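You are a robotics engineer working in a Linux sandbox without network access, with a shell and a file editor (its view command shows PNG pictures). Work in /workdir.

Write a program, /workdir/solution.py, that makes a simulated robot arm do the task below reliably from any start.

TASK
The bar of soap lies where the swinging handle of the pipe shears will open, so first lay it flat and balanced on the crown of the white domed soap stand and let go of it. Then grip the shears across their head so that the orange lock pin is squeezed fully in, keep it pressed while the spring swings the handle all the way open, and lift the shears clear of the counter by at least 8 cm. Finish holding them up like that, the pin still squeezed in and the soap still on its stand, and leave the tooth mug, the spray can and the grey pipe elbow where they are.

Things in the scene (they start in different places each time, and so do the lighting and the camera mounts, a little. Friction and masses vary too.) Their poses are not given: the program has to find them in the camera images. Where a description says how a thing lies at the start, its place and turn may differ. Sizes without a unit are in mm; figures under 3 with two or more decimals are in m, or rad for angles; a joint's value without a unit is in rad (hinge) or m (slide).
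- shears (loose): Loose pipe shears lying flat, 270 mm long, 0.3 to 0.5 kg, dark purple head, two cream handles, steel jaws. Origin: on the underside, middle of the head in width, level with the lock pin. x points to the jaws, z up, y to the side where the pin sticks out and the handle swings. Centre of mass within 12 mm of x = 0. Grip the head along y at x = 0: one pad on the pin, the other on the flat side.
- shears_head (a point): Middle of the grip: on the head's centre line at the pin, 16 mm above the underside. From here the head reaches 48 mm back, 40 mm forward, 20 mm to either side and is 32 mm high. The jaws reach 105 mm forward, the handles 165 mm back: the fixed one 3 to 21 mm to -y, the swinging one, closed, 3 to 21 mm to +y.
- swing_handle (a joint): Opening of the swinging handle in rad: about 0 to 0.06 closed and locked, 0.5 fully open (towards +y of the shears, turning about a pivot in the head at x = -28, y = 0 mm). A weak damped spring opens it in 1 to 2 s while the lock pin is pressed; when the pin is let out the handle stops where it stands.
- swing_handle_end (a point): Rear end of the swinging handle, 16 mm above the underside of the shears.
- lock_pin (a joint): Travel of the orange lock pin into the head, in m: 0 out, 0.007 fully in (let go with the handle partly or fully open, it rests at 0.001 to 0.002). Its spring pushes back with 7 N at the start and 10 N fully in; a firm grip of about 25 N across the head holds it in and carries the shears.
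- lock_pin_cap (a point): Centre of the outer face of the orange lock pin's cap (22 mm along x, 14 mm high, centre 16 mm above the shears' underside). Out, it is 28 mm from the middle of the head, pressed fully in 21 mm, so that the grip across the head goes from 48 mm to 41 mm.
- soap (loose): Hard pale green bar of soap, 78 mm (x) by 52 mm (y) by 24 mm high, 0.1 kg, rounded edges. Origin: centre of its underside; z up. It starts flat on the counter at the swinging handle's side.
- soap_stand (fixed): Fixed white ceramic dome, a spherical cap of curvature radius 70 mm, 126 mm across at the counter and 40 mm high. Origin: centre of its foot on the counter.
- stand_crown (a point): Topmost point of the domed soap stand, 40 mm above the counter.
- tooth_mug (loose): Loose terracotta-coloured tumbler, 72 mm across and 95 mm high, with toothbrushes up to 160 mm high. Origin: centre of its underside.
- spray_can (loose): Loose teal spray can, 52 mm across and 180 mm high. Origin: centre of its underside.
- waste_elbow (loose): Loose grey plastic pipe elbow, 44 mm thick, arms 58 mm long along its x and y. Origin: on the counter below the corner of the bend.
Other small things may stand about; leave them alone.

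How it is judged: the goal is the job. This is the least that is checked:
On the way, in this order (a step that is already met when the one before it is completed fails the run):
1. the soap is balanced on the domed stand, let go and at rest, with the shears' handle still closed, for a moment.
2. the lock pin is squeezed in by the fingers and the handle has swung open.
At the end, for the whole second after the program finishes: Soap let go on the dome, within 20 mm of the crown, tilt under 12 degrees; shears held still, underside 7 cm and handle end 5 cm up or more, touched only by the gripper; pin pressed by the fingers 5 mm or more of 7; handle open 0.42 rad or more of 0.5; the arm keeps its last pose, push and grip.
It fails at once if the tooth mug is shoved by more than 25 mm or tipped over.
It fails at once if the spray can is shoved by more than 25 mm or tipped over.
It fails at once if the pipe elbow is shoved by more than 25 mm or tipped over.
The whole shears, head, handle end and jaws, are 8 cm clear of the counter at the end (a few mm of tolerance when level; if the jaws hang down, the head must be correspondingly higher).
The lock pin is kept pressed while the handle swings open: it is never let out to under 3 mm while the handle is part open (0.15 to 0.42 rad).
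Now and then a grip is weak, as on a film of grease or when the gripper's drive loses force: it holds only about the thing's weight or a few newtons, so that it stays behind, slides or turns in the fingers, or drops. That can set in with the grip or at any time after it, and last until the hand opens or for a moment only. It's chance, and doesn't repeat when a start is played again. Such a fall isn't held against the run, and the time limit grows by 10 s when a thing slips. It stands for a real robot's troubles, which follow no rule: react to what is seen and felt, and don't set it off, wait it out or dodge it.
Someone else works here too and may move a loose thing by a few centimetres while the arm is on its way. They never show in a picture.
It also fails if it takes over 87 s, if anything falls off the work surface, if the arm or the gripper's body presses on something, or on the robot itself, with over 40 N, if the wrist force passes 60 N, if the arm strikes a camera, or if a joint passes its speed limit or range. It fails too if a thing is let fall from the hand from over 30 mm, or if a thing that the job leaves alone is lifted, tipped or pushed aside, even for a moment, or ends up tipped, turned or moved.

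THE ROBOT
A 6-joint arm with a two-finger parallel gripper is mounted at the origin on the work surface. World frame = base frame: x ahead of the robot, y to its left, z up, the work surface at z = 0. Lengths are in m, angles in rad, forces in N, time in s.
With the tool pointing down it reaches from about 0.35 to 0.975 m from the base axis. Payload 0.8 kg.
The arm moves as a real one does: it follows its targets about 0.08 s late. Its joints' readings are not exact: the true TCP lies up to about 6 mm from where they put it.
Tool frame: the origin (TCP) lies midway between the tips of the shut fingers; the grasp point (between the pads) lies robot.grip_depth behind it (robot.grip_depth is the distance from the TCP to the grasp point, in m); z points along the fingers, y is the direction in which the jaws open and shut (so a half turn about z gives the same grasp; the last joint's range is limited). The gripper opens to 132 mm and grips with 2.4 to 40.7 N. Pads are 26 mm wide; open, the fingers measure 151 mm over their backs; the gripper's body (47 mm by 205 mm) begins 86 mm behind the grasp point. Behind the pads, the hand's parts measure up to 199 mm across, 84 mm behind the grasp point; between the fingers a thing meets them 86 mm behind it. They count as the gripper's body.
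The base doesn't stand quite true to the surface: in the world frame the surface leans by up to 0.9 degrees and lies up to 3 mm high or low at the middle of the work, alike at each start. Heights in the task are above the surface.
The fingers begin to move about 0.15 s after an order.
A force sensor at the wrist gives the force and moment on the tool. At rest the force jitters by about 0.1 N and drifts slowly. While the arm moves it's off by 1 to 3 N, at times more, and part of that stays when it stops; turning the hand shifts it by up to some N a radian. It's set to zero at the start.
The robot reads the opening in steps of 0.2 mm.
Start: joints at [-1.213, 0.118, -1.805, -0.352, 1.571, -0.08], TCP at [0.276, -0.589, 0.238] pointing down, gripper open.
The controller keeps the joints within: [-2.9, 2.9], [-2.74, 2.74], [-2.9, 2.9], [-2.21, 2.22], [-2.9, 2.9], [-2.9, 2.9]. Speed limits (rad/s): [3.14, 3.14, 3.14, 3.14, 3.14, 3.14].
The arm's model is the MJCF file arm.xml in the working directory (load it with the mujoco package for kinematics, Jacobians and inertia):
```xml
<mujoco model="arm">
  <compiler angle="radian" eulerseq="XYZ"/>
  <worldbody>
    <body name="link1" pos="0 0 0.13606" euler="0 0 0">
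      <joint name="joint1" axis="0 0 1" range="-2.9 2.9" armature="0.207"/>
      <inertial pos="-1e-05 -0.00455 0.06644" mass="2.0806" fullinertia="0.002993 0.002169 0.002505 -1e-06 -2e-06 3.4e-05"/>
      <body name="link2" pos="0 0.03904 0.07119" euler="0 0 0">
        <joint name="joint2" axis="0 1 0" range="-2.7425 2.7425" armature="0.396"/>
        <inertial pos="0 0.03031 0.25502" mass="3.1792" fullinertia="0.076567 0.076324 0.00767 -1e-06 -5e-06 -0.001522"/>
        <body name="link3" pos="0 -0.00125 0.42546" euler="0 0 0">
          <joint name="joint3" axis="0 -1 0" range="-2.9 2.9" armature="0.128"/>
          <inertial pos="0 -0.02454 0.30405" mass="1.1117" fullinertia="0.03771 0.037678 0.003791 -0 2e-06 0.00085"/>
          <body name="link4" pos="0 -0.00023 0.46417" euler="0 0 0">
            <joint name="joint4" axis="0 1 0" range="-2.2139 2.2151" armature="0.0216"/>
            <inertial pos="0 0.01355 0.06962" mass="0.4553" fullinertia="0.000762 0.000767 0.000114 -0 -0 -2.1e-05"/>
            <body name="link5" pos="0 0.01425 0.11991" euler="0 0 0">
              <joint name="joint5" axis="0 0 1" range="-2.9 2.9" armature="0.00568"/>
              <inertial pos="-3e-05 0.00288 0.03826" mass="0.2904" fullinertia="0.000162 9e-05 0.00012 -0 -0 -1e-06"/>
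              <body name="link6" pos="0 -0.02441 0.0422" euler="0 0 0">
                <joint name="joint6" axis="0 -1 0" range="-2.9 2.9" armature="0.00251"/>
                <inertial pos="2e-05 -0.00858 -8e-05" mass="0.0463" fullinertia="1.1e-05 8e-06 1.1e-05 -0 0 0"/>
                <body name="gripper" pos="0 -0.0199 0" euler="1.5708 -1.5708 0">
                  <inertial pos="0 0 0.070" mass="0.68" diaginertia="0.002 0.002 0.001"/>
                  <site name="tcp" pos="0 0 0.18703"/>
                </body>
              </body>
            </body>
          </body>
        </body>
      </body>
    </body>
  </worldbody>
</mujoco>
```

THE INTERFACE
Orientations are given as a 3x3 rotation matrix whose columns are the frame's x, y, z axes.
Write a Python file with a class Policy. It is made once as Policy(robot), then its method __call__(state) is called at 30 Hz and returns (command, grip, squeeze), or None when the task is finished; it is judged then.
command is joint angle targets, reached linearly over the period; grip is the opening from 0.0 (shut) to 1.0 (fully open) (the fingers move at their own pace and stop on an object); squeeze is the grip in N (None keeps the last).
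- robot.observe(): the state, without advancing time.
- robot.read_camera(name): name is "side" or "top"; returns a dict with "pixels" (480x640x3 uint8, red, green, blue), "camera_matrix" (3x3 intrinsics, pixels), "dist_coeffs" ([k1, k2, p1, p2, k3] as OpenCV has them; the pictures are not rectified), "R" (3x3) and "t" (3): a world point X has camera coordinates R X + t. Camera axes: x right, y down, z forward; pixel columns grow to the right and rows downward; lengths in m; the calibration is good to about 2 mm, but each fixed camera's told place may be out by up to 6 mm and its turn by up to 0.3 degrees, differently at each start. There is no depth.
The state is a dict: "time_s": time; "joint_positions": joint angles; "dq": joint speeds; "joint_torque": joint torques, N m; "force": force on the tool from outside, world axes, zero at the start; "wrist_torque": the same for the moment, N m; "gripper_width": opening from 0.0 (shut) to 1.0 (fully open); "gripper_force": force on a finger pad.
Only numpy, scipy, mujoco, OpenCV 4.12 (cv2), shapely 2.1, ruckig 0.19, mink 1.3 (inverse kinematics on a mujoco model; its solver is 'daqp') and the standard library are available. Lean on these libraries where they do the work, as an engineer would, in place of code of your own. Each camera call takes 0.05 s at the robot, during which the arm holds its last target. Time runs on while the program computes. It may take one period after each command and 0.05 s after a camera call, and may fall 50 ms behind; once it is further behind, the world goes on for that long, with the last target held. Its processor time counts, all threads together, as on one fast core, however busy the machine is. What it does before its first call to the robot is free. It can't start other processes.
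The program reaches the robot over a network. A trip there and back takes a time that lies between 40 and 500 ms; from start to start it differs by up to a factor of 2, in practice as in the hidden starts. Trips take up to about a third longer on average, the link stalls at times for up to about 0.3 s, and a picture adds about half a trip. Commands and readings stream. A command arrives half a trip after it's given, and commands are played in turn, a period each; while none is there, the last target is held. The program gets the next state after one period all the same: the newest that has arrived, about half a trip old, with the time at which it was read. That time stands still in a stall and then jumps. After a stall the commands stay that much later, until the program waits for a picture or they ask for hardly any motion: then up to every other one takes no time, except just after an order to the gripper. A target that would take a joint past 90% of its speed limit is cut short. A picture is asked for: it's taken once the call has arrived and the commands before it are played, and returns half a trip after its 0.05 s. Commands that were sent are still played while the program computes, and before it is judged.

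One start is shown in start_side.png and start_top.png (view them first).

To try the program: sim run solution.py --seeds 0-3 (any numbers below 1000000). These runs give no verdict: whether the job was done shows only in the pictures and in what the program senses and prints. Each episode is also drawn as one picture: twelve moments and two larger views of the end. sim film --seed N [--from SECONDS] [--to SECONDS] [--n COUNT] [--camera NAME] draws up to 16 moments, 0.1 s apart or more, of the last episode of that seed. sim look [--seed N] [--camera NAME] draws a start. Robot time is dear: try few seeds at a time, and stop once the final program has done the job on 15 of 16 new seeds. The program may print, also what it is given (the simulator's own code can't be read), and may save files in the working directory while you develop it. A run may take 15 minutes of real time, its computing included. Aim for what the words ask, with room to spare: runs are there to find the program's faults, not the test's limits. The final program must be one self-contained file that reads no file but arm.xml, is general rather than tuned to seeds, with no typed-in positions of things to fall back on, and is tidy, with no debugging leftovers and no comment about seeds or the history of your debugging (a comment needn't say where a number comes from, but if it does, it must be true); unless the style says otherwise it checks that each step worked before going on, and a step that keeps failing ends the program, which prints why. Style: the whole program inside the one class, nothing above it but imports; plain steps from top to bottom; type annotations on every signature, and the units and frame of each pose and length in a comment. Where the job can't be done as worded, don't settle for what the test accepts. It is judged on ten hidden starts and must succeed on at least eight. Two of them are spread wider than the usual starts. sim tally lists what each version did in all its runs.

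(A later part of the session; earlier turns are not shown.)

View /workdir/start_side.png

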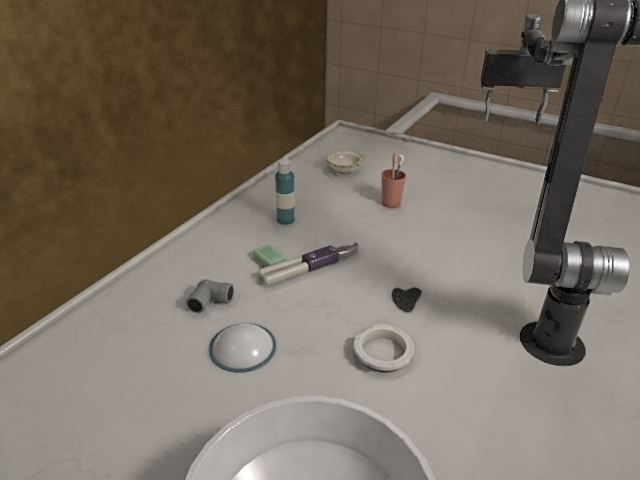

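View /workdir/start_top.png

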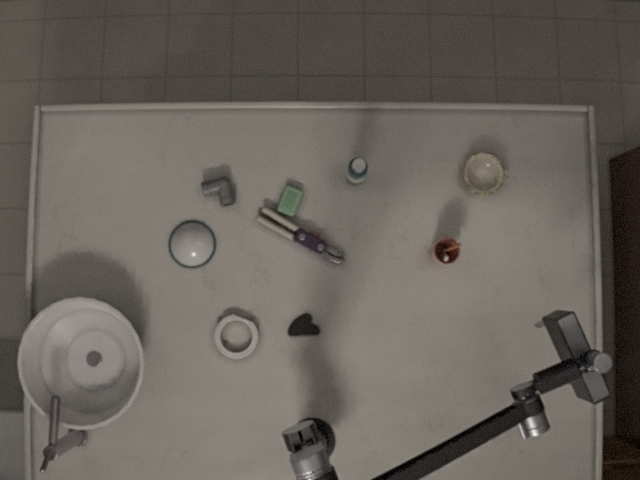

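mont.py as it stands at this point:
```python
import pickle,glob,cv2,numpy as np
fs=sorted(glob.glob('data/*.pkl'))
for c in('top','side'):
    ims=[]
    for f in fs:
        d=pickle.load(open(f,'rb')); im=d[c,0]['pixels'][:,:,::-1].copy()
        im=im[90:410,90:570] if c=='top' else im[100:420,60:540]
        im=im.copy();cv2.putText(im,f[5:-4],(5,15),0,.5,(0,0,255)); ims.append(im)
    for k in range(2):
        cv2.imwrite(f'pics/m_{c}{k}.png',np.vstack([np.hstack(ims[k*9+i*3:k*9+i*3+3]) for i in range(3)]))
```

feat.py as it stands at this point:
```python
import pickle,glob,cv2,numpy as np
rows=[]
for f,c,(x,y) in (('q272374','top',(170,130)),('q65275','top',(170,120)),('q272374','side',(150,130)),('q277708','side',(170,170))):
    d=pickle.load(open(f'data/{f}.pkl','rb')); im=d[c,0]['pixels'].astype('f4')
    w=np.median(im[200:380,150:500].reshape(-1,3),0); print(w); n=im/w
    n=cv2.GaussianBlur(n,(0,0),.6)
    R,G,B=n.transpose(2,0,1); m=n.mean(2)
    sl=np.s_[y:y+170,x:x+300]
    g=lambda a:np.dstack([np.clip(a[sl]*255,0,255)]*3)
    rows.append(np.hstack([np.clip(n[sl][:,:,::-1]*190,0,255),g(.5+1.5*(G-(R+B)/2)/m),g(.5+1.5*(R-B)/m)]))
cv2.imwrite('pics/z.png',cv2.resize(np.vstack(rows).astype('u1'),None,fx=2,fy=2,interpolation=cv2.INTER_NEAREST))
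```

```bash
cd /workdir; cat > solution.py <<'E'
import itertools
from collections.abc import Callable, Generator, Iterator
from types import SimpleNamespace
from typing import Any

import cv2
import mink
import mujoco
import numpy as np
import ruckig
import shapely
from scipy import ndimage, optimize, special
from scipy.spatial.transform import Rotation


class Policy:
    """Balance the soap on its stand, then squeeze the shears open and hold them up.

    Lengths are in m, angles in rad, forces in N and times in s. A pose is a 4x4 matrix in the
    world frame unless a comment says otherwise. The hand's pose is that of the TCP, the soap's
    that of its centre, the shears' that of their origin. Heights of things count from the counter.
    The steps are generators that yield once per period and raise RuntimeError when a check fails.
    """

    PERIOD = 1 / 30  # s
    TRIES = 4  # failures of one step that end the program

    # Hand, m in the tool frame
    STROKE = 0.132
    PAD_HALF_WIDTH = 0.013

    # Things, m in their own frames
    SOAP_SIZE = np.array([0.078, 0.052, 0.024])
    DOME_RADIUS = 0.070
    CROWN_HEIGHT = 0.040
    RIM_RADIUS, RIM_HEIGHT = 0.0665, 0.004
    PIN_HEIGHT = 0.016
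    WIDTH_PIN_OUT, WIDTH_PIN_IN = 0.048, 0.041
    PIVOT = np.array([-0.028, 0.0, 0.0])
    HANDLE_OPEN = 0.5  # rad

    # Motion, m in the world frame
    LOOKOUT = (0.33, 0.0, 0.33)  # TCP place that leaves both cameras a clear view
    SAFE_HEIGHT = 0.23  # TCP height that passes over everything
    LIFT = 0.12

    # Map of the counter as the top camera sees it, m in the world frame: rows along x, columns along y
    MAP_CORNER = np.array([0.25, -0.60])
    MAP_CELL = 0.002
    MAP_SHAPE = (335, 600)

    def __init__(self, robot: Any) -> None:
        self.robot = robot
        self.model = mujoco.MjModel.from_xml_path("arm.xml")
        self.arm = mink.Configuration(self.model)
        self.tcp_task = mink.FrameTask("tcp", "site", position_cost=1.0, orientation_cost=0.3)
        self.state: dict = {}
        self.target = np.zeros(6)  # commanded joint angles, rad
        self.opening = self.STROKE  # commanded gap between the pads, m
        self.squeeze = 20.0  # N
        # Per camera, a turn (rotation vector, rad) and a shift (m) of its told pose, world frame
        self.camera_fix = {"top": np.zeros(6), "side": np.zeros(6)}
        self.bias = np.zeros(3)  # a place by the joint readings minus by the cameras, m, world frame
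        self.stand = np.eye(4)  # pose of the centre of the stand's foot
        self.elbow = shapely.Polygon()  # footprint, m, world frame
        self.steps = self.job()

    def __call__(self, state: dict) -> tuple[np.ndarray, float, float] | None:
        self.state = state
        try:
            next(self.steps)
        except StopIteration:
            return None
        except RuntimeError as reason:
            print(f"Giving up: {reason}")
            return None
        return self.target, self.opening / self.STROKE, self.squeeze

    # ------------------------------------------------------------------ the job

    def job(self) -> Iterator[None]:
        """Look at the counter and do the step that is due, until the shears are up."""
        self.target = self.state["joint_positions"].copy()
        self.align_cameras()
        failures = {"soap": 0, "shears": 0}
        step = None
        while True:
            scene = self.survey(self.look())
            if step == "soap" and not self.is_balanced(scene.soap):
                print("The soap is not balanced on the crown.")
                failures["soap"] += 1
            if max(failures.values()) >= self.TRIES:
                raise RuntimeError(f"the step with the {step} failed {self.TRIES} times")
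            step = "shears" if self.is_balanced(scene.soap) else "soap"
            try:
                if step == "soap":
                    held = yield from self.pick_soap(scene)
                    yield from self.place_soap(scene, held)
                else:
                    yield from self.lift_shears(scene)
                    print("Done: the soap is on its stand and the shears are held up, open.")
                    return
            except RuntimeError as reason:
                print(f"At {self.state['time_s']:.1f} s, step with the {step}: {reason}.")
                failures["shears"] += step == "shears"
            yield from self.withdraw()

    def pick_soap(self, scene: SimpleNamespace) -> Generator[None, None, np.ndarray]:
        """Grip and raise the soap. Returns its pose in the tool frame."""
        grasp = self.choose_grasp(self.soap_grasps(scene.soap), self.obstacles(scene, skip="soap"))
        on_counter = scene.soap[2, 3] < 0.02
        yield from self.reach(scene, grasp, on_counter)
        yield from self.close(25.0)
        if abs(self.width() - grasp.width) > 0.005:
            raise RuntimeError(f"the fingers closed to {self.width() * 1000:.0f} mm, not on the soap")

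        # Closing has centred the soap between the pads and squared it to them.
        hand = self.hand()
        held = np.linalg.inv(hand) @ self.shifted(scene.soap, self.bias)
        held[1, 3] = 0.0
        axis = held[:3, np.argmax(abs(held[1, :3]))]
        square, _ = Rotation.align_vectors([0, np.sign(axis[1]), 0], axis)
        held[:3, :3] = square.as_matrix() @ held[:3, :3]

        # Where the cameras now see it tells the bias along the direction of the grip.
        yield from self.move_line(self.shifted(hand, (0, 0, 0.05)))
        soap = self.see_held_soap(scene, held, height_spread=0.002)
        across = hand[:3, 1]
        self.bias += across * (across @ (self.hand()[:3, 3] - soap[:3, 3] - self.bias))
        return held

    def place_soap(self, scene: SimpleNamespace, held: np.ndarray) -> Iterator[None]:
        """Set the soap (`held`: its pose in the tool frame) level on the crown and let go."""
        obstacles = self.obstacles(scene, skip="soap")
        crown = self.stand[:3, 3] + (0, 0, self.CROWN_HEIGHT)
        place = self.choose_placement(scene, held, obstacles)
        yield from self.carry(place, obstacles)
        yield from self.move_line(self.shifted(place, (0, 0, 0.014)))

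        # Centre it by sight, first in the air, then resting on the crown, where its height is known.
        soap = self.see_held_soap(scene, held, height_spread=0.004)
        for _ in range(3):
            miss = crown[:2] - soap[:2, 3]
            yield from self.move_line(self.shifted(self.tcp(self.target), (*miss, 0)))
            if not (yield from self.lower(place[2, 3] - 0.014, slow_below=np.inf)):
                raise RuntimeError("the soap did not meet the stand")
            self.bias[2] = (self.hand() @ held)[2, 3] - crown[2] - self.SOAP_SIZE[2] / 2
            soap = self.see_held_soap(scene, held, height_spread=0.0005)
            if np.linalg.norm(crown[:2] - soap[:2, 3]) < 0.002:
                break
            yield from self.move_line(self.shifted(self.tcp(self.target), (0, 0, 0.003)))
        yield from self.release()

    def lift_shears(self, scene: SimpleNamespace) -> Iterator[None]:
        """Grip the head at the pin, squeeze, let the handle swing open, lift and check."""
        grasp = self.choose_grasp(self.shears_grasps(scene.shears), self.obstacles(scene, skip="shears"))
        yield from self.reach(scene, grasp, on_counter=True)

        # A grip too light for the pin's spring shows whether a pad is on the pin.
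        yield from self.close(5.0)
        if not self.WIDTH_PIN_IN + 0.002 < self.width() < self.WIDTH_PIN_OUT + 0.012:
            raise RuntimeError(f"the fingers closed to {self.width() * 1000:.0f} mm, not on the pin")
        yield from self.close(38.0)
        self.check_pin()
        for _ in range(4):
            yield from self.wait(1.0)
            shears, swing = self.fit_shears(self.look(), scene.shears, scene.cover, lying=True)
            if swing > self.HANDLE_OPEN - 0.04:
                break

        grip = self.tcp(self.target)
        try:
            yield from self.move_line(self.shifted(grip, (0, 0, self.LIFT)), speed=0.1)
            yield from self.wait(0.5)
            self.check_lifted(scene, self.shifted(shears, (0, 0, self.LIFT)))
        except RuntimeError:
            if self.width() > 0.01:
                yield from self.lower(grip[2, 3], slow_below=grip[2, 3] + 0.01, limit=12.0)
            raise

    def check_pin(self) -> None:
        if abs(self.width() - self.WIDTH_PIN_IN) > 0.0015:
            raise RuntimeError(f"the grip is {self.width() * 1000:.1f} mm wide, so not holding the pin in")

    def check_lifted(self, scene: SimpleNamespace, expected: np.ndarray) -> None:
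        """Check that the shears hang level at the pose `expected`, open, with the soap in place."""
        self.check_pin()
        shots = self.look()
        shears, swing = self.fit_shears(shots, expected, scene.cover, lying=False)
        ends = self.apply(shears, self.box((-0.165, 0, 0), (0.105, 0, 0)))
        if ends[:, 2].min() < 0.095 or shears[2, 3] < self.LIFT - 0.008:
            raise RuntimeError("the shears have slipped in the fingers")
        if swing < self.HANDLE_OPEN - 0.07:
            raise RuntimeError(f"the handle is open by only {swing:.2f} rad")
        if self.has_moved(scene, shots, "soap"):
            raise RuntimeError("the soap has left its place")
        self.check_pin()

    def is_balanced(self, soap: np.ndarray) -> bool:
        """Whether the soap lies on the crown. 8 mm off centre it would lean by under 7 degrees."""
        centre = self.stand[:3, 3] + (0, 0, self.CROWN_HEIGHT + self.SOAP_SIZE[2] / 2)
        return bool(np.linalg.norm(soap[:3, 3] - centre) < 0.008)

    def reach(self, scene: SimpleNamespace, grasp: SimpleNamespace, on_counter: bool) -> Iterator[None]:
        """Bring the open fingers round a thing, watching on the way for anything being moved."""
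        self.opening, self.squeeze = grasp.opening, 20.0
        hand = self.shifted(grasp.pose, self.bias)
        yield from self.move_joints(self.solve(self.at_height(hand, self.SAFE_HEIGHT)))
        self.check_unmoved(scene)
        yield from self.move_line(self.shifted(hand, (0, 0, 0.045)))
        self.check_unmoved(scene)

        height = hand[2, 3]
        if not on_counter:
            if (yield from self.lower(height, slow_below=height + 0.01)):
                raise RuntimeError("the fingers met something on the way down")
            return
        # Feel for the counter, then rise by the planned gap under the fingertips.
        gap = grasp.pose[2, 3] - self.PAD_HALF_WIDTH * abs(hand[2, 0])
        counter = height - gap
        if not (yield from self.lower(counter - 0.015, slow_below=counter + 0.010)):
            raise RuntimeError("the fingers did not find the counter")
        error = self.hand()[2, 3] - counter
        if error > 0.014:
            raise RuntimeError("the fingers met something on the way down")
        self.bias[2] += error
        yield from self.move_line(self.at_height(hand, height + error))

    def check_unmoved(self, scene: SimpleNamespace) -> None:
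        shots = self.look()
        for thing in ("soap", "head", "can", "mug"):
            if self.has_moved(scene, shots, thing):
                raise RuntimeError(f"the {thing} has been moved")

    def withdraw(self) -> Iterator[None]:
        """Let go, rise straight up and get out of the cameras' way."""
        if self.opening == 0.0:
            yield from self.release()
        hand = self.tcp(self.target)
        if hand[2, 3] < self.SAFE_HEIGHT - 0.005:
            yield from self.move_line(self.at_height(hand, self.SAFE_HEIGHT), settle=False)
        yield from self.move_joints(self.solve(self.pose(self.LOOKOUT, np.pi, np.pi)))

    # ------------------------------------------------------------------ planning

    def grasp_pose(self, point: np.ndarray, yaw: float, lean: float) -> np.ndarray:
        """Hand pose that grips at `point` (world), leaning about the grip axis, tips off the counter."""
        depth = self.robot.grip_depth
        lowest = 0.0025 + self.PAD_HALF_WIDTH * abs(np.sin(lean)) + depth * np.cos(lean)
        return self.pose((*point[:2], max(point[2], lowest)), yaw, np.pi + lean) @ self.pose((0, 0, depth))

    def soap_grasps(self, soap: np.ndarray) -> Iterator[SimpleNamespace]:
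        """Grips across the soap's width or length from which it can be laid flat."""
        normal = soap[:3, 2] * np.copysign(1.0, soap[2, 2])
        for index, extra_cost in ((1, 0.0), (0, 0.15)):
            axis, width = soap[:3, index], self.SOAP_SIZE[index]
            if abs(axis[2]) > 0.35:
                continue
            for turn, lean, slide in itertools.product((0, np.pi), np.linspace(-0.8, 0.8, 9), (0, -0.01, 0.01)):
                yaw = np.arctan2(-axis[0], axis[1]) + turn
                point = soap[:3, 3] + slide * np.array([np.cos(yaw), np.sin(yaw), 0])
                pose = self.grasp_pose(point, yaw, lean)
                facing = abs(pose[:3, 2] @ normal)
                if facing > 0.68:
                    cost = extra_cost + 0.15 * (abs(lean) + np.arccos(min(facing, 1))) + 12 * abs(slide)
                    yield SimpleNamespace(pose=pose, width=width, cost=cost)

    def shears_grasps(self, shears: np.ndarray) -> Iterator[SimpleNamespace]:
        """Grips across the head with one pad on the pin."""
        point = self.apply(shears, np.array([0, (self.WIDTH_PIN_OUT - 0.040) / 2, self.PIN_HEIGHT]))
        for turn, lean in itertools.product((0, np.pi), np.linspace(-0.8, 0.8, 17)):
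            pose = self.grasp_pose(point, np.arctan2(shears[1, 0], shears[0, 0]) + turn, lean)
            yield SimpleNamespace(pose=pose, width=self.WIDTH_PIN_OUT, cost=0.3 * abs(lean))

    def choose_grasp(self, grasps: Iterator[SimpleNamespace], obstacles: list) -> SimpleNamespace:
        """The grip and opening with the most room, up to 20 mm, and the least cost."""
        best = SimpleNamespace(score=-np.inf, room=0.0)
        for grasp in sorted(grasps, key=lambda g: g.cost):
            if 1 - grasp.cost <= best.score:
                break
            joints = self.try_solve(grasp.pose)
            if joints is None or self.try_solve(self.at_height(grasp.pose, self.SAFE_HEIGHT), joints) is None:
                continue
            for play in (0.020, 0.015, 0.011):  # on either side of the thing
                opening = grasp.width + 2 * play
                room = min(self.clearance(joints, opening, obstacles), play + 0.003, 0.020)
                score = room / 0.020 - grasp.cost - 0.01 * abs(joints[5])
                if score > best.score:
                    best = SimpleNamespace(**vars(grasp), opening=opening, room=room, score=score)
                if room >= play:
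                    break
        if best.room < 0.003:
            raise RuntimeError("there is no room for the hand")
        return best

    def choose_placement(self, scene: SimpleNamespace, held: np.ndarray, obstacles: list) -> np.ndarray:
        """Hand pose that puts the soap level on the crown with room around and in good view."""
        centre = self.stand[:3, 3] + (0, 0, self.CROWN_HEIGHT + self.SOAP_SIZE[2] / 2)
        flip = np.pi if held[2, 2] > 0 else 0.0
        others = [obstacle for obstacle in obstacles if obstacle.name != "stand"]
        options = []
        for yaw in np.linspace(-np.pi, np.pi, 18, endpoint=False):
            soap = self.pose(centre, yaw, flip)
            hand = self.shifted(soap @ np.linalg.inv(held), self.bias)
            joints = self.try_solve(hand)
            if joints is None or self.try_solve(self.at_height(hand, self.SAFE_HEIGHT), joints) is None:
                continue
            room = self.clearance(joints, self.width() + 0.025, others)
            solids = self.robot_solids(joints, self.width()) + scene.cover
            in_view = 0.0
            for shot in scene.shots:
                outline = self.outline(shot, self.soap_points(soap))
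                hidden = shapely.union_all([self.outline(shot, solid) for solid in solids])
                in_view += outline.difference(hidden).area / outline.area
            if room > 0.005:
                options.append((min(room, 0.03) * 100 + in_view - 0.05 * abs(joints[5] - self.target[5]), hand))
        if not options:
            raise RuntimeError("there is no room for the hand at the stand")
        return max(options, key=lambda option: option[0])[1]

    def obstacles(self, scene: SimpleNamespace, skip: str) -> list[SimpleNamespace]:
        """Upright prisms round the things: a footprint (m, world frame) and a height (m)."""
        shears = np.vstack(self.shears_parts(scene.shears, scene.swing))
        soap = self.soap_points(scene.soap)
        prisms = {
            "can": (shapely.Point(scene.can).buffer(0.028, 4), 0.182),
            "mug": (shapely.Point(scene.mug).buffer(0.050, 4), 0.162),
            "elbow": (self.elbow, 0.046),
            "shears": (shapely.MultiPoint(shears[:, :2]).convex_hull, 0.032),
            "soap": (shapely.MultiPoint(soap[:, :2]).convex_hull, soap[:, 2].max()),
        }
        listed = [SimpleNamespace(name=name, footprint=footprint, height=height)
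                  for name, (footprint, height) in prisms.items() if name != skip]
        for radius, height in ((0.066, 0.012), (0.056, 0.024), (0.044, 0.034), (0.028, self.CROWN_HEIGHT)):
            tier = shapely.Point(self.stand[:2, 3]).buffer(radius, 4)
            listed.append(SimpleNamespace(name="stand", footprint=tier, height=height))
        return listed

    def clearance(self, joints: np.ndarray, opening: float, obstacles: list) -> float:
        """Least distance (m) from the robot to the obstacles, and from all but its fingers to the counter."""
        solids = self.robot_solids(joints, opening, spacing=0.02)
        least = min(solid[:, 2].min() for solid in solids[4:]) - 0.015
        points = np.vstack(solids)
        for obstacle in obstacles:
            near = points[points[:, 2] < obstacle.height + 0.06]
            if len(near):
                sideways = shapely.distance(obstacle.footprint, shapely.points(near[:, :2]))
                least = min(least, np.hypot(sideways, np.maximum(near[:, 2] - obstacle.height, 0)).min())
        return float(least)

    # ------------------------------------------------------------------ moving

    def carry(self, place: np.ndarray, obstacles: list) -> Iterator[None]:
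        """Take the hand to above the pose `place`, at the lowest height at which the way is clear."""
        hand = self.tcp(self.target)
        for height in (0.11, 0.16, self.SAFE_HEIGHT):
            start = self.solve(self.at_height(hand, height), self.target)
            end = self.solve(self.at_height(place, height))
            if all(self.clearance(joints, self.width(), obstacles) > 0.05 for joints in np.linspace(start, end, 12)):
                break
        yield from self.move_line(self.at_height(hand, height), settle=False)
        yield from self.move_joints(end, speed=0.9, settle=False)

    def profile(self, distance: float, speed: float) -> np.ndarray:
        """Shares of a smooth move over `distance` at up to `speed`, one per period."""
        if distance < 1e-5:
            return np.ones(1)
        request, trajectory = ruckig.InputParameter(1), ruckig.Trajectory(1)
        request.current_position, request.target_position = [0.0], [distance]
        request.max_velocity, request.max_acceleration, request.max_jerk = [speed], [2.5 * speed], [15 * speed]
        ruckig.Ruckig(1).calculate(request, trajectory)
        times = np.linspace(0, trajectory.duration, int(trajectory.duration / self.PERIOD) + 2)[1:]
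        return np.array([trajectory.at_time(time)[0][0] for time in times]) / distance

    def move_joints(self, goal: np.ndarray, speed: float = 1.2, settle: bool = True) -> Iterator[None]:
        """Move to the joint angles `goal` at up to `speed` rad/s, the last joint at up to twice that."""
        start = self.target
        for share in self.profile(np.max(abs(goal - start) * (1, 1, 1, 1, 1, 0.55)), speed):
            self.target = start + share * (goal - start)
            yield
        if settle:
            yield from self.settle()

    def move_line(self, goal: np.ndarray, speed: float = 0.22, settle: bool = True) -> Iterator[None]:
        """Move the TCP in a straight line to the pose `goal` at up to `speed` m/s."""
        start = self.tcp(self.target)[:3, 3]
        way = goal[:3, 3] - start
        for share in self.profile(float(np.linalg.norm(way)), speed):
            self.target = self.solve(self.shifted(goal, (share - 1) * way), self.target)
            yield
        if settle:
            yield from self.settle()

    def lower(self, floor: float, slow_below: float, limit: float = 3.5) -> Generator[None, None, bool]:
        """Sink to the TCP height `floor` (m, world); stop and return True on a push of `limit` N."""
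        rest = 0.0
        for _ in range(4):
            rest += self.state["force"][2] / 4
            yield
        hand = self.tcp(self.target)
        for _ in range(round(10 / self.PERIOD)):
            height = self.hand()[2, 3]
            if self.state["force"][2] - rest > limit:
                self.target = self.solve(self.at_height(hand, height + 0.0002), self.target)
                yield from self.wait(0.35)
                return True
            if height < floor + 0.0005:
                break
            # The target never runs far ahead of the readings, so a stalled link cannot press hard.
            speed = 0.008 if hand[2, 3] < slow_below else 0.028
            hand[2, 3] = min(hand[2, 3], max(hand[2, 3] - speed * self.PERIOD, height - 0.001 - 0.2 * speed, floor))
            self.target = self.solve(hand, self.target)
            yield
        return False

    def settle(self) -> Iterator[None]:
        """Wait, for up to 1.5 s, until the hand has caught up with its target."""
        goal = self.tcp(self.target)
        for _ in range(round(1.5 / self.PERIOD)):
            yield
            if np.linalg.norm(self.hand()[:3, 3] - goal[:3, 3]) < 0.001 and abs(self.state["dq"]).max() < 0.03:
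                return

    def wait(self, seconds: float) -> Iterator[None]:
        for _ in range(round(seconds / self.PERIOD)):
            yield

    def close(self, squeeze: float) -> Iterator[None]:
        self.opening, self.squeeze = 0.0, squeeze
        yield from self.wait_for_fingers()

    def release(self) -> Iterator[None]:
        self.opening = min(self.width() + 0.025, self.STROKE)
        yield from self.wait_for_fingers()

    def wait_for_fingers(self) -> Iterator[None]:
        """Wait, for up to 4 s by the robot's clock, until the fingers have started and stopped again."""
        start = self.state["time_s"]
        since, width = start + 0.35, self.width()
        while self.state["time_s"] < min(since + 0.2, start + 4.0):
            yield
            if abs(self.width() - width) > 0.0003:
                since, width = max(since, self.state["time_s"]), self.width()

    # ------------------------------------------------------------------ kinematics

    def width(self) -> float:
        """Measured gap between the pads, m."""
        return self.state["gripper_width"] * self.STROKE

    def hand(self) -> np.ndarray:
        """Measured pose of the TCP."""
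        return self.tcp(self.state["joint_positions"])

    def tcp(self, joints: np.ndarray) -> np.ndarray:
        self.arm.update(joints)
        return self.arm.get_transform_frame_to_world("tcp", "site").as_matrix()

    def try_solve(self, hand: np.ndarray, guess: np.ndarray | None = None) -> np.ndarray | None:
        """Joint angles, elbow up and well within range, for the TCP pose `hand`, or None."""
        if guess is None:
            bearing = np.arctan2(hand[1, 3], hand[0, 3])
            roll = (bearing - np.arctan2(-hand[0, 1], hand[1, 1])) % (2 * np.pi) - np.pi
            guess = np.array([bearing, -0.4, -1.9, 0.0, np.pi / 2, roll])
        self.arm.update(guess)
        self.tcp_task.set_target(mink.SE3.from_matrix(hand))
        for _ in range(25):
            change = mink.solve_ik(self.arm, [self.tcp_task], 1.0, "daqp", damping=1e-6, limits=[])
            self.arm.integrate_inplace(change, 0.4 / max(abs(change).max(), 0.4))
            if abs(change).max() < 1e-4:
                joints = self.arm.q.copy()
                return joints if np.all(abs(joints) < self.model.jnt_range[:, 1] - 0.1) else None
        return None

    def solve(self, hand: np.ndarray, guess: np.ndarray | None = None) -> np.ndarray:
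        joints = self.try_solve(hand, guess)
        if joints is None:
            raise RuntimeError(f"the hand cannot reach {hand[:3, 3].round(3)}")
        return joints

    # ------------------------------------------------------------------ shapes

    @staticmethod
    def pose(place: Any, yaw: float = 0.0, pitch: float = 0.0) -> np.ndarray:
        """Pose at `place`, turned by `yaw` about z and then by `pitch` about its own y."""
        pose = np.eye(4)
        pose[:3, :3] = cv2.Rodrigues(np.array([0.0, 0.0, yaw]))[0] @ cv2.Rodrigues(np.array([0.0, pitch, 0.0]))[0]
        pose[:3, 3] = place
        return pose

    @staticmethod
    def shifted(pose: np.ndarray, shift: Any) -> np.ndarray:
        """The pose moved by `shift` (m, world frame)."""
        moved = pose.copy()
        moved[:3, 3] += shift
        return moved

    def at_height(self, pose: np.ndarray, height: float) -> np.ndarray:
        return self.shifted(pose, (0, 0, height - pose[2, 3]))

    @staticmethod
    def apply(pose: np.ndarray, points: np.ndarray) -> np.ndarray:
        return points @ pose[:3, :3].T + pose[:3, 3]

    @staticmethod
    def box(low: Any, high: Any, spacing: float = 1.0) -> np.ndarray:
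        """Points that fill a box at most `spacing` apart; by default its corners."""
        counts = np.ceil(abs(np.subtract(high, low)) / spacing).astype(int).clip(1)
        return low + np.indices(counts + 1).reshape(3, -1).T / counts * np.subtract(high, low)

    @staticmethod
    def circles(*levels: tuple[float, float]) -> np.ndarray:
        """Points on circles about the z axis, each given as (radius, height)."""
        angles = np.linspace(0, 2 * np.pi, 32, endpoint=False)
        return np.vstack([np.c_[radius * np.cos(angles), radius * np.sin(angles), np.full(32, height)]
                          for radius, height in levels])

    def robot_solids(self, joints: np.ndarray, opening: float, spacing: float = 1.0) -> list[np.ndarray]:
        """Boxes (points, m, world frame) round the robot; the first four are the fingers."""
        hand, half, pad = self.tcp(joints), opening / 2, self.PAD_HALF_WIDTH
        boxes = []  # (pose of a frame, two opposite corners in that frame)
        for side in (-1, 1):
            boxes.append((hand, (-pad, side * half, -0.030), (pad, side * (half + 0.0095), 0)))
            boxes.append((hand, (-pad, side * half, -0.095), (pad, side * (half + 0.018), -0.035)))
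        boxes.append((hand, (-0.0235, -0.1025, -0.180), (0.0235, 0.1025, -0.095)))
        boxes.append((hand, (-0.028, -0.028, -0.280), (0.028, 0.028, -0.180)))
        for link, low, high in (("link4", (-0.030, -0.020, -0.030), (0.030, 0.045, 0.150)),
                                ("link3", (-0.035, -0.080, -0.040), (0.035, 0.010, 0.500)),
                                ("link2", (-0.045, -0.010, -0.040), (0.045, 0.080, 0.470))):
            boxes.append((self.arm.get_transform_frame_to_world(link, "body").as_matrix(), low, high))
        return [self.apply(frame, self.box(low, high, spacing)) for frame, low, high in boxes]

    def soap_points(self, soap: np.ndarray) -> np.ndarray:
        """Corners (m, world frame) of the soap, with bevels for its rounded edges."""
        halves = self.SOAP_SIZE / 2 - 0.003 * (1 - np.eye(3))
        return self.apply(soap, np.vstack([self.box(-half, half) for half in halves]))

    def shears_parts(self, shears: np.ndarray, swing: float) -> list[np.ndarray]:
        """Corners (m, world frame) of the head, the fixed handle, the swinging handle and the jaws."""
        hinge = shears @ self.pose(self.PIVOT, -swing) @ self.pose(-self.PIVOT)
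        return [self.apply(shears, self.box((-0.048, -0.020, 0.0), (0.040, 0.020, 0.032))),
                self.apply(shears, self.box((-0.163, -0.021, 0.005), (-0.050, -0.003, 0.027))),
                self.apply(hinge, self.box((-0.163, 0.003, 0.005), (-0.050, 0.021, 0.027))),
                self.apply(shears, self.box((0.042, -0.018, 0.005), (0.105, 0.018, 0.027)))]

    # ------------------------------------------------------------------ pictures

    def look(self) -> list[SimpleNamespace]:
        """Take the top and the side picture and turn each into one 0..1 image per kind of colour."""
        pictures = {name: self.robot.read_camera(name) for name in ("top", "side")}
        self.state = self.robot.observe()
        solids = [solid - self.bias for solid in self.robot_solids(self.state["joint_positions"], self.width())]
        shots = []
        for name, picture in pictures.items():
            shot = SimpleNamespace(name=name, picture=picture)
            self.aim(shot, self.camera_fix[name])
            pixels = picture["pixels"].astype(np.float32)
            counter = np.median(self.to_map(shot, pixels, 0.0)[::5, ::5].reshape(-1, 3), axis=0)
            red, green, blue = cv2.split(cv2.GaussianBlur(pixels / counter, (0, 0), 0.6))
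            shot.light = (red + green + blue) / 3
            greenness = (green - (red + blue) / 2) / np.maximum(shot.light, 0.35)
            warmth = (red - blue) / np.maximum(shot.light, 0.35)
            around = cv2.morphologyEx(red, cv2.MORPH_CLOSE, np.ones((7, 7)))
            shot.colour = {
                "soap": self.ramp(greenness, 0.04, 0.22) * self.ramp(warmth - 0.6 * -greenness, -0.16, -0.08),
                "head": self.ramp(-greenness, 0.04, 0.17) * self.ramp(-warmth, -0.22, -0.14),
                "handle": self.ramp(warmth, 0.015, 0.065) * self.ramp(-warmth, -0.35, -0.25),
                "can": self.ramp(-warmth, 0.10, 0.32),
                "mug": self.ramp(warmth, 0.15, 0.45) * self.ramp(-greenness, 0.03, 0.09),
                "rim": self.ramp(1 - red / np.maximum(around, 0.1), 0.05, 0.5),
                "cool": self.ramp(-warmth, 0.0, 0.15),
            }
            shot.free = ~self.mask(shot, solids, 2.0)
            shots.append(shot)
        return shots

    @staticmethod
    def ramp(values: np.ndarray, low: float, high: float) -> np.ndarray:
        return np.clip((values - low) / (high - low), 0, 1)

    @staticmethod
    def aim(shot: SimpleNamespace, fix: np.ndarray) -> None:
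        """Give the shot its camera's told pose, turned and shifted by `fix` (rad, m, world frame)."""
        told_r, told_t = shot.picture["R"], shot.picture["t"]
        shot.place = fix[3:] - told_r.T @ told_t
        shot.rotation = told_r @ cv2.Rodrigues(fix[:3])[0]

    @staticmethod
    def project(shot: SimpleNamespace, points: np.ndarray) -> np.ndarray:
        """Pixels (column, row) of points in the world frame."""
        seen = (points - shot.place) @ shot.rotation.T
        return cv2.projectPoints(seen, np.zeros(3), np.zeros(3), shot.picture["camera_matrix"],
                                 shot.picture["dist_coeffs"])[0].reshape(-1, 2)

    def outline(self, shot: SimpleNamespace, solid: np.ndarray) -> shapely.Polygon:
        return shapely.multipoints(self.project(shot, solid)).convex_hull

    def mask(self, shot: SimpleNamespace, solids: list[np.ndarray], margin: float) -> np.ndarray:
        """The pixels that the solids cover, widened by `margin` pixels."""
        image = np.zeros(shot.picture["pixels"].shape[:2], np.uint8)
        for solid in solids:
            corners = shapely.get_coordinates(self.outline(shot, solid).buffer(margin, 2))
            cv2.fillConvexPoly(image, corners.round().astype(np.int32), 1)
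        return image > 0

    def coverage(self, shot: SimpleNamespace, solid: np.ndarray, pixels: np.ndarray) -> np.ndarray:
        """How far (0..1) a convex solid covers each of the pixels in a slightly blurred picture."""
        corners = self.project(shot, solid)
        hull = corners[cv2.convexHull(corners.astype(np.float32), returnPoints=False).ravel()]
        edges = np.roll(hull, -1, axis=0) - hull
        outward = np.c_[edges[:, 1], -edges[:, 0]] / (np.linalg.norm(edges, axis=1)[:, None] + 1e-9)
        return special.expit(-(pixels @ outward.T - np.sum(outward * hull, axis=1)).max(axis=1) / 0.6)

    def to_map(self, shot: SimpleNamespace, image: np.ndarray, height: float) -> np.ndarray:
        """Resample an image onto the map, taking all in it to be `height` m above the counter."""
        cell_to_ray = np.c_[(0, self.MAP_CELL, 0), (self.MAP_CELL, 0, 0), (*self.MAP_CORNER, height) - shot.place]
        lookup = cv2.initUndistortRectifyMap(shot.picture["camera_matrix"], shot.picture["dist_coeffs"],
                                             np.linalg.inv(shot.rotation @ cell_to_ray), np.eye(3),
                                             self.MAP_SHAPE[::-1], cv2.CV_32FC1)
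        return cv2.remap(image, *lookup, cv2.INTER_LINEAR, borderMode=cv2.BORDER_REPLICATE)

    def blob(self, top: SimpleNamespace, thing: str, height: float) -> np.ndarray:
        """Points (x, y; m, world frame) of the largest patch of a thing's colour, taken at `height`."""
        seen = self.to_map(top, top.colour[thing], height) > 0.5
        labels, _ = ndimage.label(ndimage.binary_dilation(seen, iterations=2))
        sizes = np.bincount(labels[seen], minlength=1)
        if sizes.max() < 40:
            raise RuntimeError(f"the {thing} is not to be seen")
        return (self.MAP_CORNER + self.MAP_CELL * np.argwhere(seen & (labels == sizes.argmax()))).astype(np.float32)

    def blob_pose(self, top: SimpleNamespace, thing: str, height: float) -> np.ndarray:
        """Level pose at the middle of an oblong thing's patch, with x along its length."""
        centre, (length, breadth), degrees = cv2.minAreaRect(self.blob(top, thing, height))
        return self.pose((*centre, height), np.radians(degrees) + (np.pi / 2 if length < breadth else 0))

    def has_moved(self, scene: SimpleNamespace, shots: list[SimpleNamespace], thing: str) -> bool:
        """Whether a thing's colour has turned up beside where it was; the arm can only hide colour."""
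        for before, now in zip(scene.shots, shots):
            near = self.mask(now, [scene.solids[thing]], 25.0) & before.free & now.free
            was = cv2.dilate(before.colour[thing], np.ones((3, 3))) > 0.3
            if np.count_nonzero(near & ~was & (now.colour[thing] > 0.8)) > 12:
                return True
        return False

    # ------------------------------------------------------------------ finding things

    def fit(self, shots: list[SimpleNamespace], guess: np.ndarray, spread: tuple,
            shape: Callable[[np.ndarray, float], list[tuple]], cover: list[np.ndarray]) -> SimpleNamespace:
        """Match the outlines of solids to their colours in the pictures.

        `spread` says how far the pose may be from `guess`: three shifts (m, world frame), three
        turns (rad, own frame) and one extra value; zero holds a value. `shape(pose, extra)` lists
        (colour, solids, solids in front). Pixels behind `cover` or the robot are left out.
        """
        spread = np.array(spread)
        loose = spread > 0

        def unpack(scaled: np.ndarray) -> tuple[np.ndarray, float]:
            values = np.zeros(7)
            values[loose] = scaled * spread[loose]
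            pose = self.shifted(guess, values[:3])
            pose[:3, :3] = guess[:3, :3] @ cv2.Rodrigues(values[3:6])[0]
            return pose, values[6]

        patches = []
        for shot in shots:
            usable = shot.free & ~self.mask(shot, cover, 1.5)
            for index, (colour, solids, _) in enumerate(shape(guess, 0.0)):
                rows, columns = np.nonzero(usable & self.mask(shot, solids, 7.0))
                patches.append((shot, index, np.c_[columns, rows].astype(float), shot.colour[colour][rows, columns]))

        def drawn(scaled: np.ndarray) -> np.ndarray:
            parts, values = shape(*unpack(scaled)), []
            for shot, index, pixels, _ in patches:
                _, solids, in_front = parts[index]
                value = np.minimum(sum(self.coverage(shot, solid, pixels) for solid in solids), 1)
                for solid in in_front:
                    value = np.maximum(value - self.coverage(shot, solid, pixels), 0)
                values.append(value)
            return np.concatenate(values)

        seen = np.concatenate([patch[3] for patch in patches])
        result = optimize.least_squares(lambda scaled: np.r_[drawn(scaled) - seen, 0.5 * scaled],
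                                        np.zeros(loose.sum()), ftol=1e-3, xtol=1e-3, max_nfev=15)
        pose, extra = unpack(result.x)
        model = drawn(result.x)
        overlap = np.minimum(model, seen).sum() / max(np.maximum(model, seen).sum(), 1.0)
        return SimpleNamespace(pose=pose, extra=extra, overlap=overlap, pixels=model.sum())

    def fit_soap(self, shots: list[SimpleNamespace], guess: np.ndarray, spread: tuple,
                 cover: list[np.ndarray]) -> SimpleNamespace:
        return self.fit(shots, guess, spread, lambda pose, _: [("soap", [self.soap_points(pose)], [])], cover)

    def fit_stand(self, shot: SimpleNamespace, guess: np.ndarray, cover: list[np.ndarray]) -> np.ndarray:
        """Pose of the stand's foot from the dark rim round the dome."""
        rim = self.circles((self.RIM_RADIUS, 0.0), (self.RIM_RADIUS, self.RIM_HEIGHT))
        heights = np.linspace(self.RIM_HEIGHT, self.CROWN_HEIGHT - 0.001, 6)
        radii = np.sqrt(self.DOME_RADIUS ** 2 - (heights + self.DOME_RADIUS - self.CROWN_HEIGHT) ** 2)
        dome = self.circles(*zip(radii, heights))
        return self.fit([shot], guess, (0.02, 0.02, 0, 0, 0, 0, 0),
                        lambda pose, _: [("rim", [self.apply(pose, rim)], [self.apply(pose, dome)])], cover).pose

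    def handle_colour(self, shots: list[SimpleNamespace], shears: np.ndarray, swing: float) -> float:
        """Sum over the pictures of the mean handle colour where the handles would end."""
        ends = np.vstack([np.linspace(part[:4].mean(axis=0), part.mean(axis=0), 12)
                          for part in self.shears_parts(shears, swing)[1:3]])
        return sum(ndimage.map_coordinates(shot.colour["handle"], self.project(shot, ends).T[::-1], order=1).mean()
                   for shot in shots)

    def fit_shears(self, shots: list[SimpleNamespace], guess: np.ndarray, cover: list[np.ndarray],
                   lying: bool) -> tuple[np.ndarray, float]:
        """Pose of the shears near `guess`, and the opening of their handle in rad."""
        swing = max(np.linspace(0, self.HANDLE_OPEN, 11), key=lambda angle: self.handle_colour(shots, guess, angle))

        def shape(pose: np.ndarray, extra: float) -> list[tuple]:
            head, fixed, swinging, _ = self.shears_parts(pose, swing + extra)
            bolts = [self.apply(pose, self.circles((0.007, 0.033))[::4] + (x, 0, 0)) for x in (-0.028, 0.030)]
            return [("head", [head], [fixed, swinging, *bolts]), ("handle", [fixed, swinging], [])]

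        spread = (0.02, 0.02, 0, 0, 0, 0.2, 0.2) if lying else (0.004, 0.004, 0.02, 0, 0.3, 0.05, 0.1)
        found = self.fit(shots, guess, spread, shape, cover)
        if found.overlap < 0.4:
            raise RuntimeError("the shears are not where they should be")
        return found.pose, swing + found.extra

    def see_held_soap(self, scene: SimpleNamespace, held: np.ndarray, height_spread: float) -> np.ndarray:
        """Pose of the soap in the hand by the cameras; `held` is its expected pose in the tool frame."""
        shots = self.look()
        if self.width() < self.SOAP_SIZE[1] - 0.005:
            raise RuntimeError("the soap has slipped out of the fingers")
        guess = self.shifted(self.hand() @ held, -self.bias)
        found = self.fit_soap(shots, guess, (0.01, 0.01, height_spread, 0, 0, 0, 0), scene.cover)
        return found.pose

    def find_soap(self, shots: list[SimpleNamespace], cover: list[np.ndarray]) -> np.ndarray:
        """Pose of the soap: flat on the counter or the crown, or else however it has fallen."""
        half = self.SOAP_SIZE / 2
        guess = self.blob_pose(shots[0], "soap", half[2])
        if np.linalg.norm(guess[:2, 3] - self.stand[:2, 3]) < 0.035:
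            guess = self.blob_pose(shots[0], "soap", self.CROWN_HEIGHT + half[2])
            return self.fit_soap(shots, guess, (0.02, 0.02, 0.002, 0.1, 0.1, 0.2, 0), cover).pose
        flat = self.fit_soap(shots, guess, (0.02, 0.02, 0, 0, 0, 0.2, 0), cover)
        if flat.overlap > 0.8:
            return flat.pose
        fits = [flat]
        for turn in ((0, 0, 0), (0.7, 0, 0), (-0.7, 0, 0), (1.57, 0, 0), (0, 0.6, 0), (0, -0.6, 0), (0, 1.57, 0)):
            fallen = self.blob_pose(shots[0], "soap", 0.03)
            fallen[:3, :3] = fallen[:3, :3] @ Rotation.from_rotvec(turn).as_matrix()
            fits.append(self.fit_soap(shots, fallen, (0.02, 0.02, 0.02, 0.5, 0.5, 0.5, 0), cover))
        return max(fits, key=lambda found: found.overlap + 0.04 * (found is flat)).pose

    def guess_shears(self, top: SimpleNamespace) -> np.ndarray:
        """Rough pose of the shears from their head, with the handles on the right end."""
        head = self.at_height(self.blob_pose(top, "head", 0.025), 0.0)
        options = [head @ self.pose((0, 0, 0), turn + skew) @ self.pose((0.004, 0, 0))
                   for turn in (0, np.pi) for skew in (0, -0.08, 0.08, -0.16, 0.16)]
        return max(options, key=lambda pose: max(self.handle_colour([top], pose, swing) for swing in (0, 0.25, 0.5)))

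    def find_tall_things(self, top: SimpleNamespace) -> tuple[np.ndarray, np.ndarray, list[np.ndarray]]:
        """Places (x, y; m, world frame) of the can and the mug, and solids round the two."""
        can = np.array(cv2.minEnclosingCircle(self.blob(top, "can", 0.13))[0])
        patch = shapely.multipoints(self.blob(top, "mug", 0.08)).buffer(0.004, 2).buffer(-0.010)
        mug = shapely.get_coordinates(patch.convex_hull.centroid).ravel()
        if len(mug) == 0:
            raise RuntimeError("the mug is not to be seen")
        return can, mug, [self.circles((0.027, 0.0), (0.027, 0.18)) + (*can, 0),
                          self.circles((0.032, 0.0), (0.040, 0.095), (0.035, 0.16)) + (*mug, 0)]

    def find_stand(self, top: SimpleNamespace) -> np.ndarray:
        """Rough pose of the stand's foot: the best match of a thin, dark, bluish ring."""
        radius = np.hypot(*np.mgrid[-40:41, -40:41]) * self.MAP_CELL
        ring = np.exp(-((radius - self.RIM_RADIUS + 0.002) / 0.003) ** 2)
        match = cv2.filter2D(self.to_map(top, top.colour["rim"] * top.colour["cool"], 0.0), -1, ring / ring.sum())
        if match.max() < 0.1:
            raise RuntimeError("the soap stand is not to be seen")
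        return self.pose((*self.MAP_CORNER + self.MAP_CELL * np.array(np.unravel_index(match.argmax(), match.shape)), 0))

    def find_elbow(self, top: SimpleNamespace, others: list[np.ndarray]) -> shapely.Polygon:
        """Footprint (m, world frame) of the best match of a dark L among what is not yet known."""
        counter = cv2.medianBlur((top.light * 128).clip(1, 255).astype(np.uint8), 61) / np.float32(128)
        dark = np.clip(1 - top.light / counter, 0, 0.3) * (top.free & ~self.mask(top, others, 2.0))
        dark = self.to_map(top, dark, 0.022)
        shape = shapely.LineString([(0.058, 0), (0, 0), (0, 0.058)]).buffer(0.022, 4, cap_style="flat")
        cells = np.mgrid[-42:43, -42:43] * self.MAP_CELL
        options = []
        for angle in np.linspace(0, 2 * np.pi, 24, endpoint=False):
            turned = shapely.affinity.rotate(shape, angle, origin=(0, 0), use_radians=True)
            inside = shapely.contains_xy(turned, *cells)
            border = shapely.contains_xy(turned.buffer(0.012), *cells) & ~inside
            match = cv2.filter2D(dark, -1, inside / inside.sum() - 0.7 * border / border.sum())
            corner = self.MAP_CORNER + self.MAP_CELL * np.array(np.unravel_index(match.argmax(), match.shape))
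            options.append((match.max(), shapely.affinity.translate(turned, *corner)))
        return max(options, key=lambda option: option[0])[1]

    def survey(self, shots: list[SimpleNamespace]) -> SimpleNamespace:
        """Find everything on the counter. The arm has to be out of the top camera's way."""
        can, mug, cover = self.find_tall_things(shots[0])
        shears, swing = self.fit_shears(shots, self.guess_shears(shots[0]), cover, lying=True)
        parts = self.shears_parts(shears, swing)
        soap = self.find_soap(shots, cover + parts)
        solids = {"can": cover[0], "mug": cover[1], "head": parts[0], "soap": self.soap_points(soap)}
        stand = self.apply(self.stand, self.circles((self.RIM_RADIUS, 0.0), (0.03, self.CROWN_HEIGHT)))
        self.elbow = self.find_elbow(shots[0], [*solids.values(), np.vstack(parts), stand])
        return SimpleNamespace(shots=shots, soap=soap, shears=shears, swing=swing, can=can, mug=mug,
                               cover=cover, solids=solids)

    def align_cameras(self) -> None:
        """Find the stand, and correct both cameras' poses so that they agree on what both see."""
        shots = self.look()
        top = shots[0]
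        _, _, cover = self.find_tall_things(top)
        stand, shears = self.find_stand(top), self.guess_shears(top)
        soap = self.blob_pose(top, "soap", self.SOAP_SIZE[2] / 2)
        sightings = []  # per camera, the stand, the shears and the soap; m, world frame
        for shot in shots:
            for _ in range(2):  # the second round starts from the first one's result
                stand = self.fit_stand(shot, stand, cover)
                shears, swing = self.fit_shears([shot], shears, cover, lying=True)
                hidden = cover + self.shears_parts(shears, swing)
                soap = self.fit_soap([shot], soap, (0.02, 0.02, 0, 0, 0, 0.2, 0), hidden).pose
            sightings.append(np.array([stand[:3, 3], shears[:3, 3], soap[:3, 3]]))
        pixels = [self.project(shot, points) for shot, points in zip(shots, sightings)]
        pixel_spread = np.array([[0.1], [0.7], [0.5]])
        # The side camera's spread also takes up the counter's unknown lean and height.
        fix_spread = np.array([[0.002, 0.002, 0.002, 0.003, 0.003, 0.004], [0.003, 0.003, 0.002, 0.003, 0.003, 0.005]])

        def residuals(values: np.ndarray) -> np.ndarray:
            points = np.c_[values[12:].reshape(3, 2), sightings[0][:, 2]]
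            misses = [values[:12]]
            for shot, fix, seen in zip(shots, values[:12].reshape(2, 6) * fix_spread, pixels):
                self.aim(shot, fix)
                misses.append(((self.project(shot, points) - seen) / pixel_spread).ravel())
            return np.concatenate(misses)

        values = optimize.least_squares(residuals, np.r_[np.zeros(12), sightings[0][:, :2].ravel()],
                                        x_scale="jac", ftol=1e-5).x
        self.camera_fix = dict(zip(("top", "side"), values[:12].reshape(2, 6) * fix_spread))
        self.stand = self.pose((*values[12:14], 0))
E
cat > off.py <<'E'
import pickle,glob,cv2,numpy as np,time,sys,shapely
from solution import Policy
np.set_printoptions(precision=1,suppress=True,linewidth=200)
class R:
    grip_depth=.0115
    def __init__(s,d): s.d=d; s.i=0
    def read_camera(s,n): s.i+=1; return s.d[n,((s.i-1)//2)%3]
    def observe(s): return s.d['s']
class P(Policy):
    def fit(s,shots,*a):
        r=super().fit(shots,*a); s.rec.append((len(shots),r)); return r
def draw(p,sh,solids,k=2,extra=()):
    im=cv2.resize(np.clip(sh.picture['pixels'][:,:,::-1]*1.4,0,255).astype('u1'),None,fx=k,fy=k,interpolation=cv2.INTER_CUBIC)
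    for so in solids:
        c=shapely.get_coordinates(p.outline(sh,so)); cv2.polylines(im,[((c+.5)*k*16-8).astype('i4')],True,(0,0,255),1,cv2.LINE_AA,4)
    for e in extra: cv2.polylines(im,[((p.project(sh,e)+.5)*k*16-8).astype('i4')],True,(0,255,255),1,cv2.LINE_AA,4)
    return im
if __name__=='__main__':
  T=[];S=[]
  for f in sorted(glob.glob('data/*.pkl')):
    d=pickle.load(open(f,'rb')); p=P(R(d)); p.rec=[]; p.state=d['s']; p.target=d['s']['joint_positions']
    t=time.process_time(); p.align_cameras(); t1=time.process_time(); sc=p.survey(p.look()); t2=time.process_time()
    g=p.choose_grasp(p.soap_grasps(sc.soap),p.obstacles(sc,'soap')); t3=time.process_time()
    h=p.choose_grasp(p.shears_grasps(sc.shears),[o for o in p.obstacles(sc,'shears') if o.name!='soap'])
    r=p.rec
    print(f[5:-4],'t %.2f %.2f %.2f'%(t1-t,t2-t1,t3-t2),'side-top',*[(r[9+i][1].pose-r[3+i][1].pose)[:2,3]*1e3 for i in range(3)],'ov',np.array([x[1].overlap*100 for x in r[3:6]+r[9:]]).astype(int),'sw %.2f'%sc.swing,
      '| soap room %.0f op %.0f lean %.2f c %.2f | sh %.0f op %.0f lean %.2f'%(g.room*1e3,g.opening*1e3,g.pose[2,0],g.cost,h.room*1e3,h.opening*1e3,h.pose[2,0]))
    e=shapely.get_coordinates(p.elbow); ex=[np.c_[e,np.full(len(e),.022)],p.apply(p.stand,p.circles((.07,0)))]
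    so=[*sc.solids.values(),*p.shears_parts(sc.shears,sc.swing)[1:3]]
    T.append(draw(p,sc.shots[0],so,2,ex)[260:640,300:960]); S.append(draw(p,sc.shots[1],so,2,ex)[280:760,300:960])
  cv2.imwrite('pics/z.png',np.vstack([np.hstack(T[i*3:i*3+3]) for i in range(5)]))
  cv2.imwrite('pics/z2.png',np.vstack([np.hstack(S[i*3:i*3+3]) for i in range(3)]))
E
OMP_NUM_THREADS=1 OPENBLAS_NUM_THREADS=1 python off.py
```

```text
Traceback (most recent call last):
  File "/workdir/off.py", line 23, in <module>
    g=p.choose_grasp(p.soap_grasps(sc.soap),p.obstacles(sc,'soap')); t3=time.process_time()
  File "/workdir/solution.py", line 293, in choose_grasp
    raise RuntimeError("there is no room for the hand")
RuntimeError: there is no room for the hand
```

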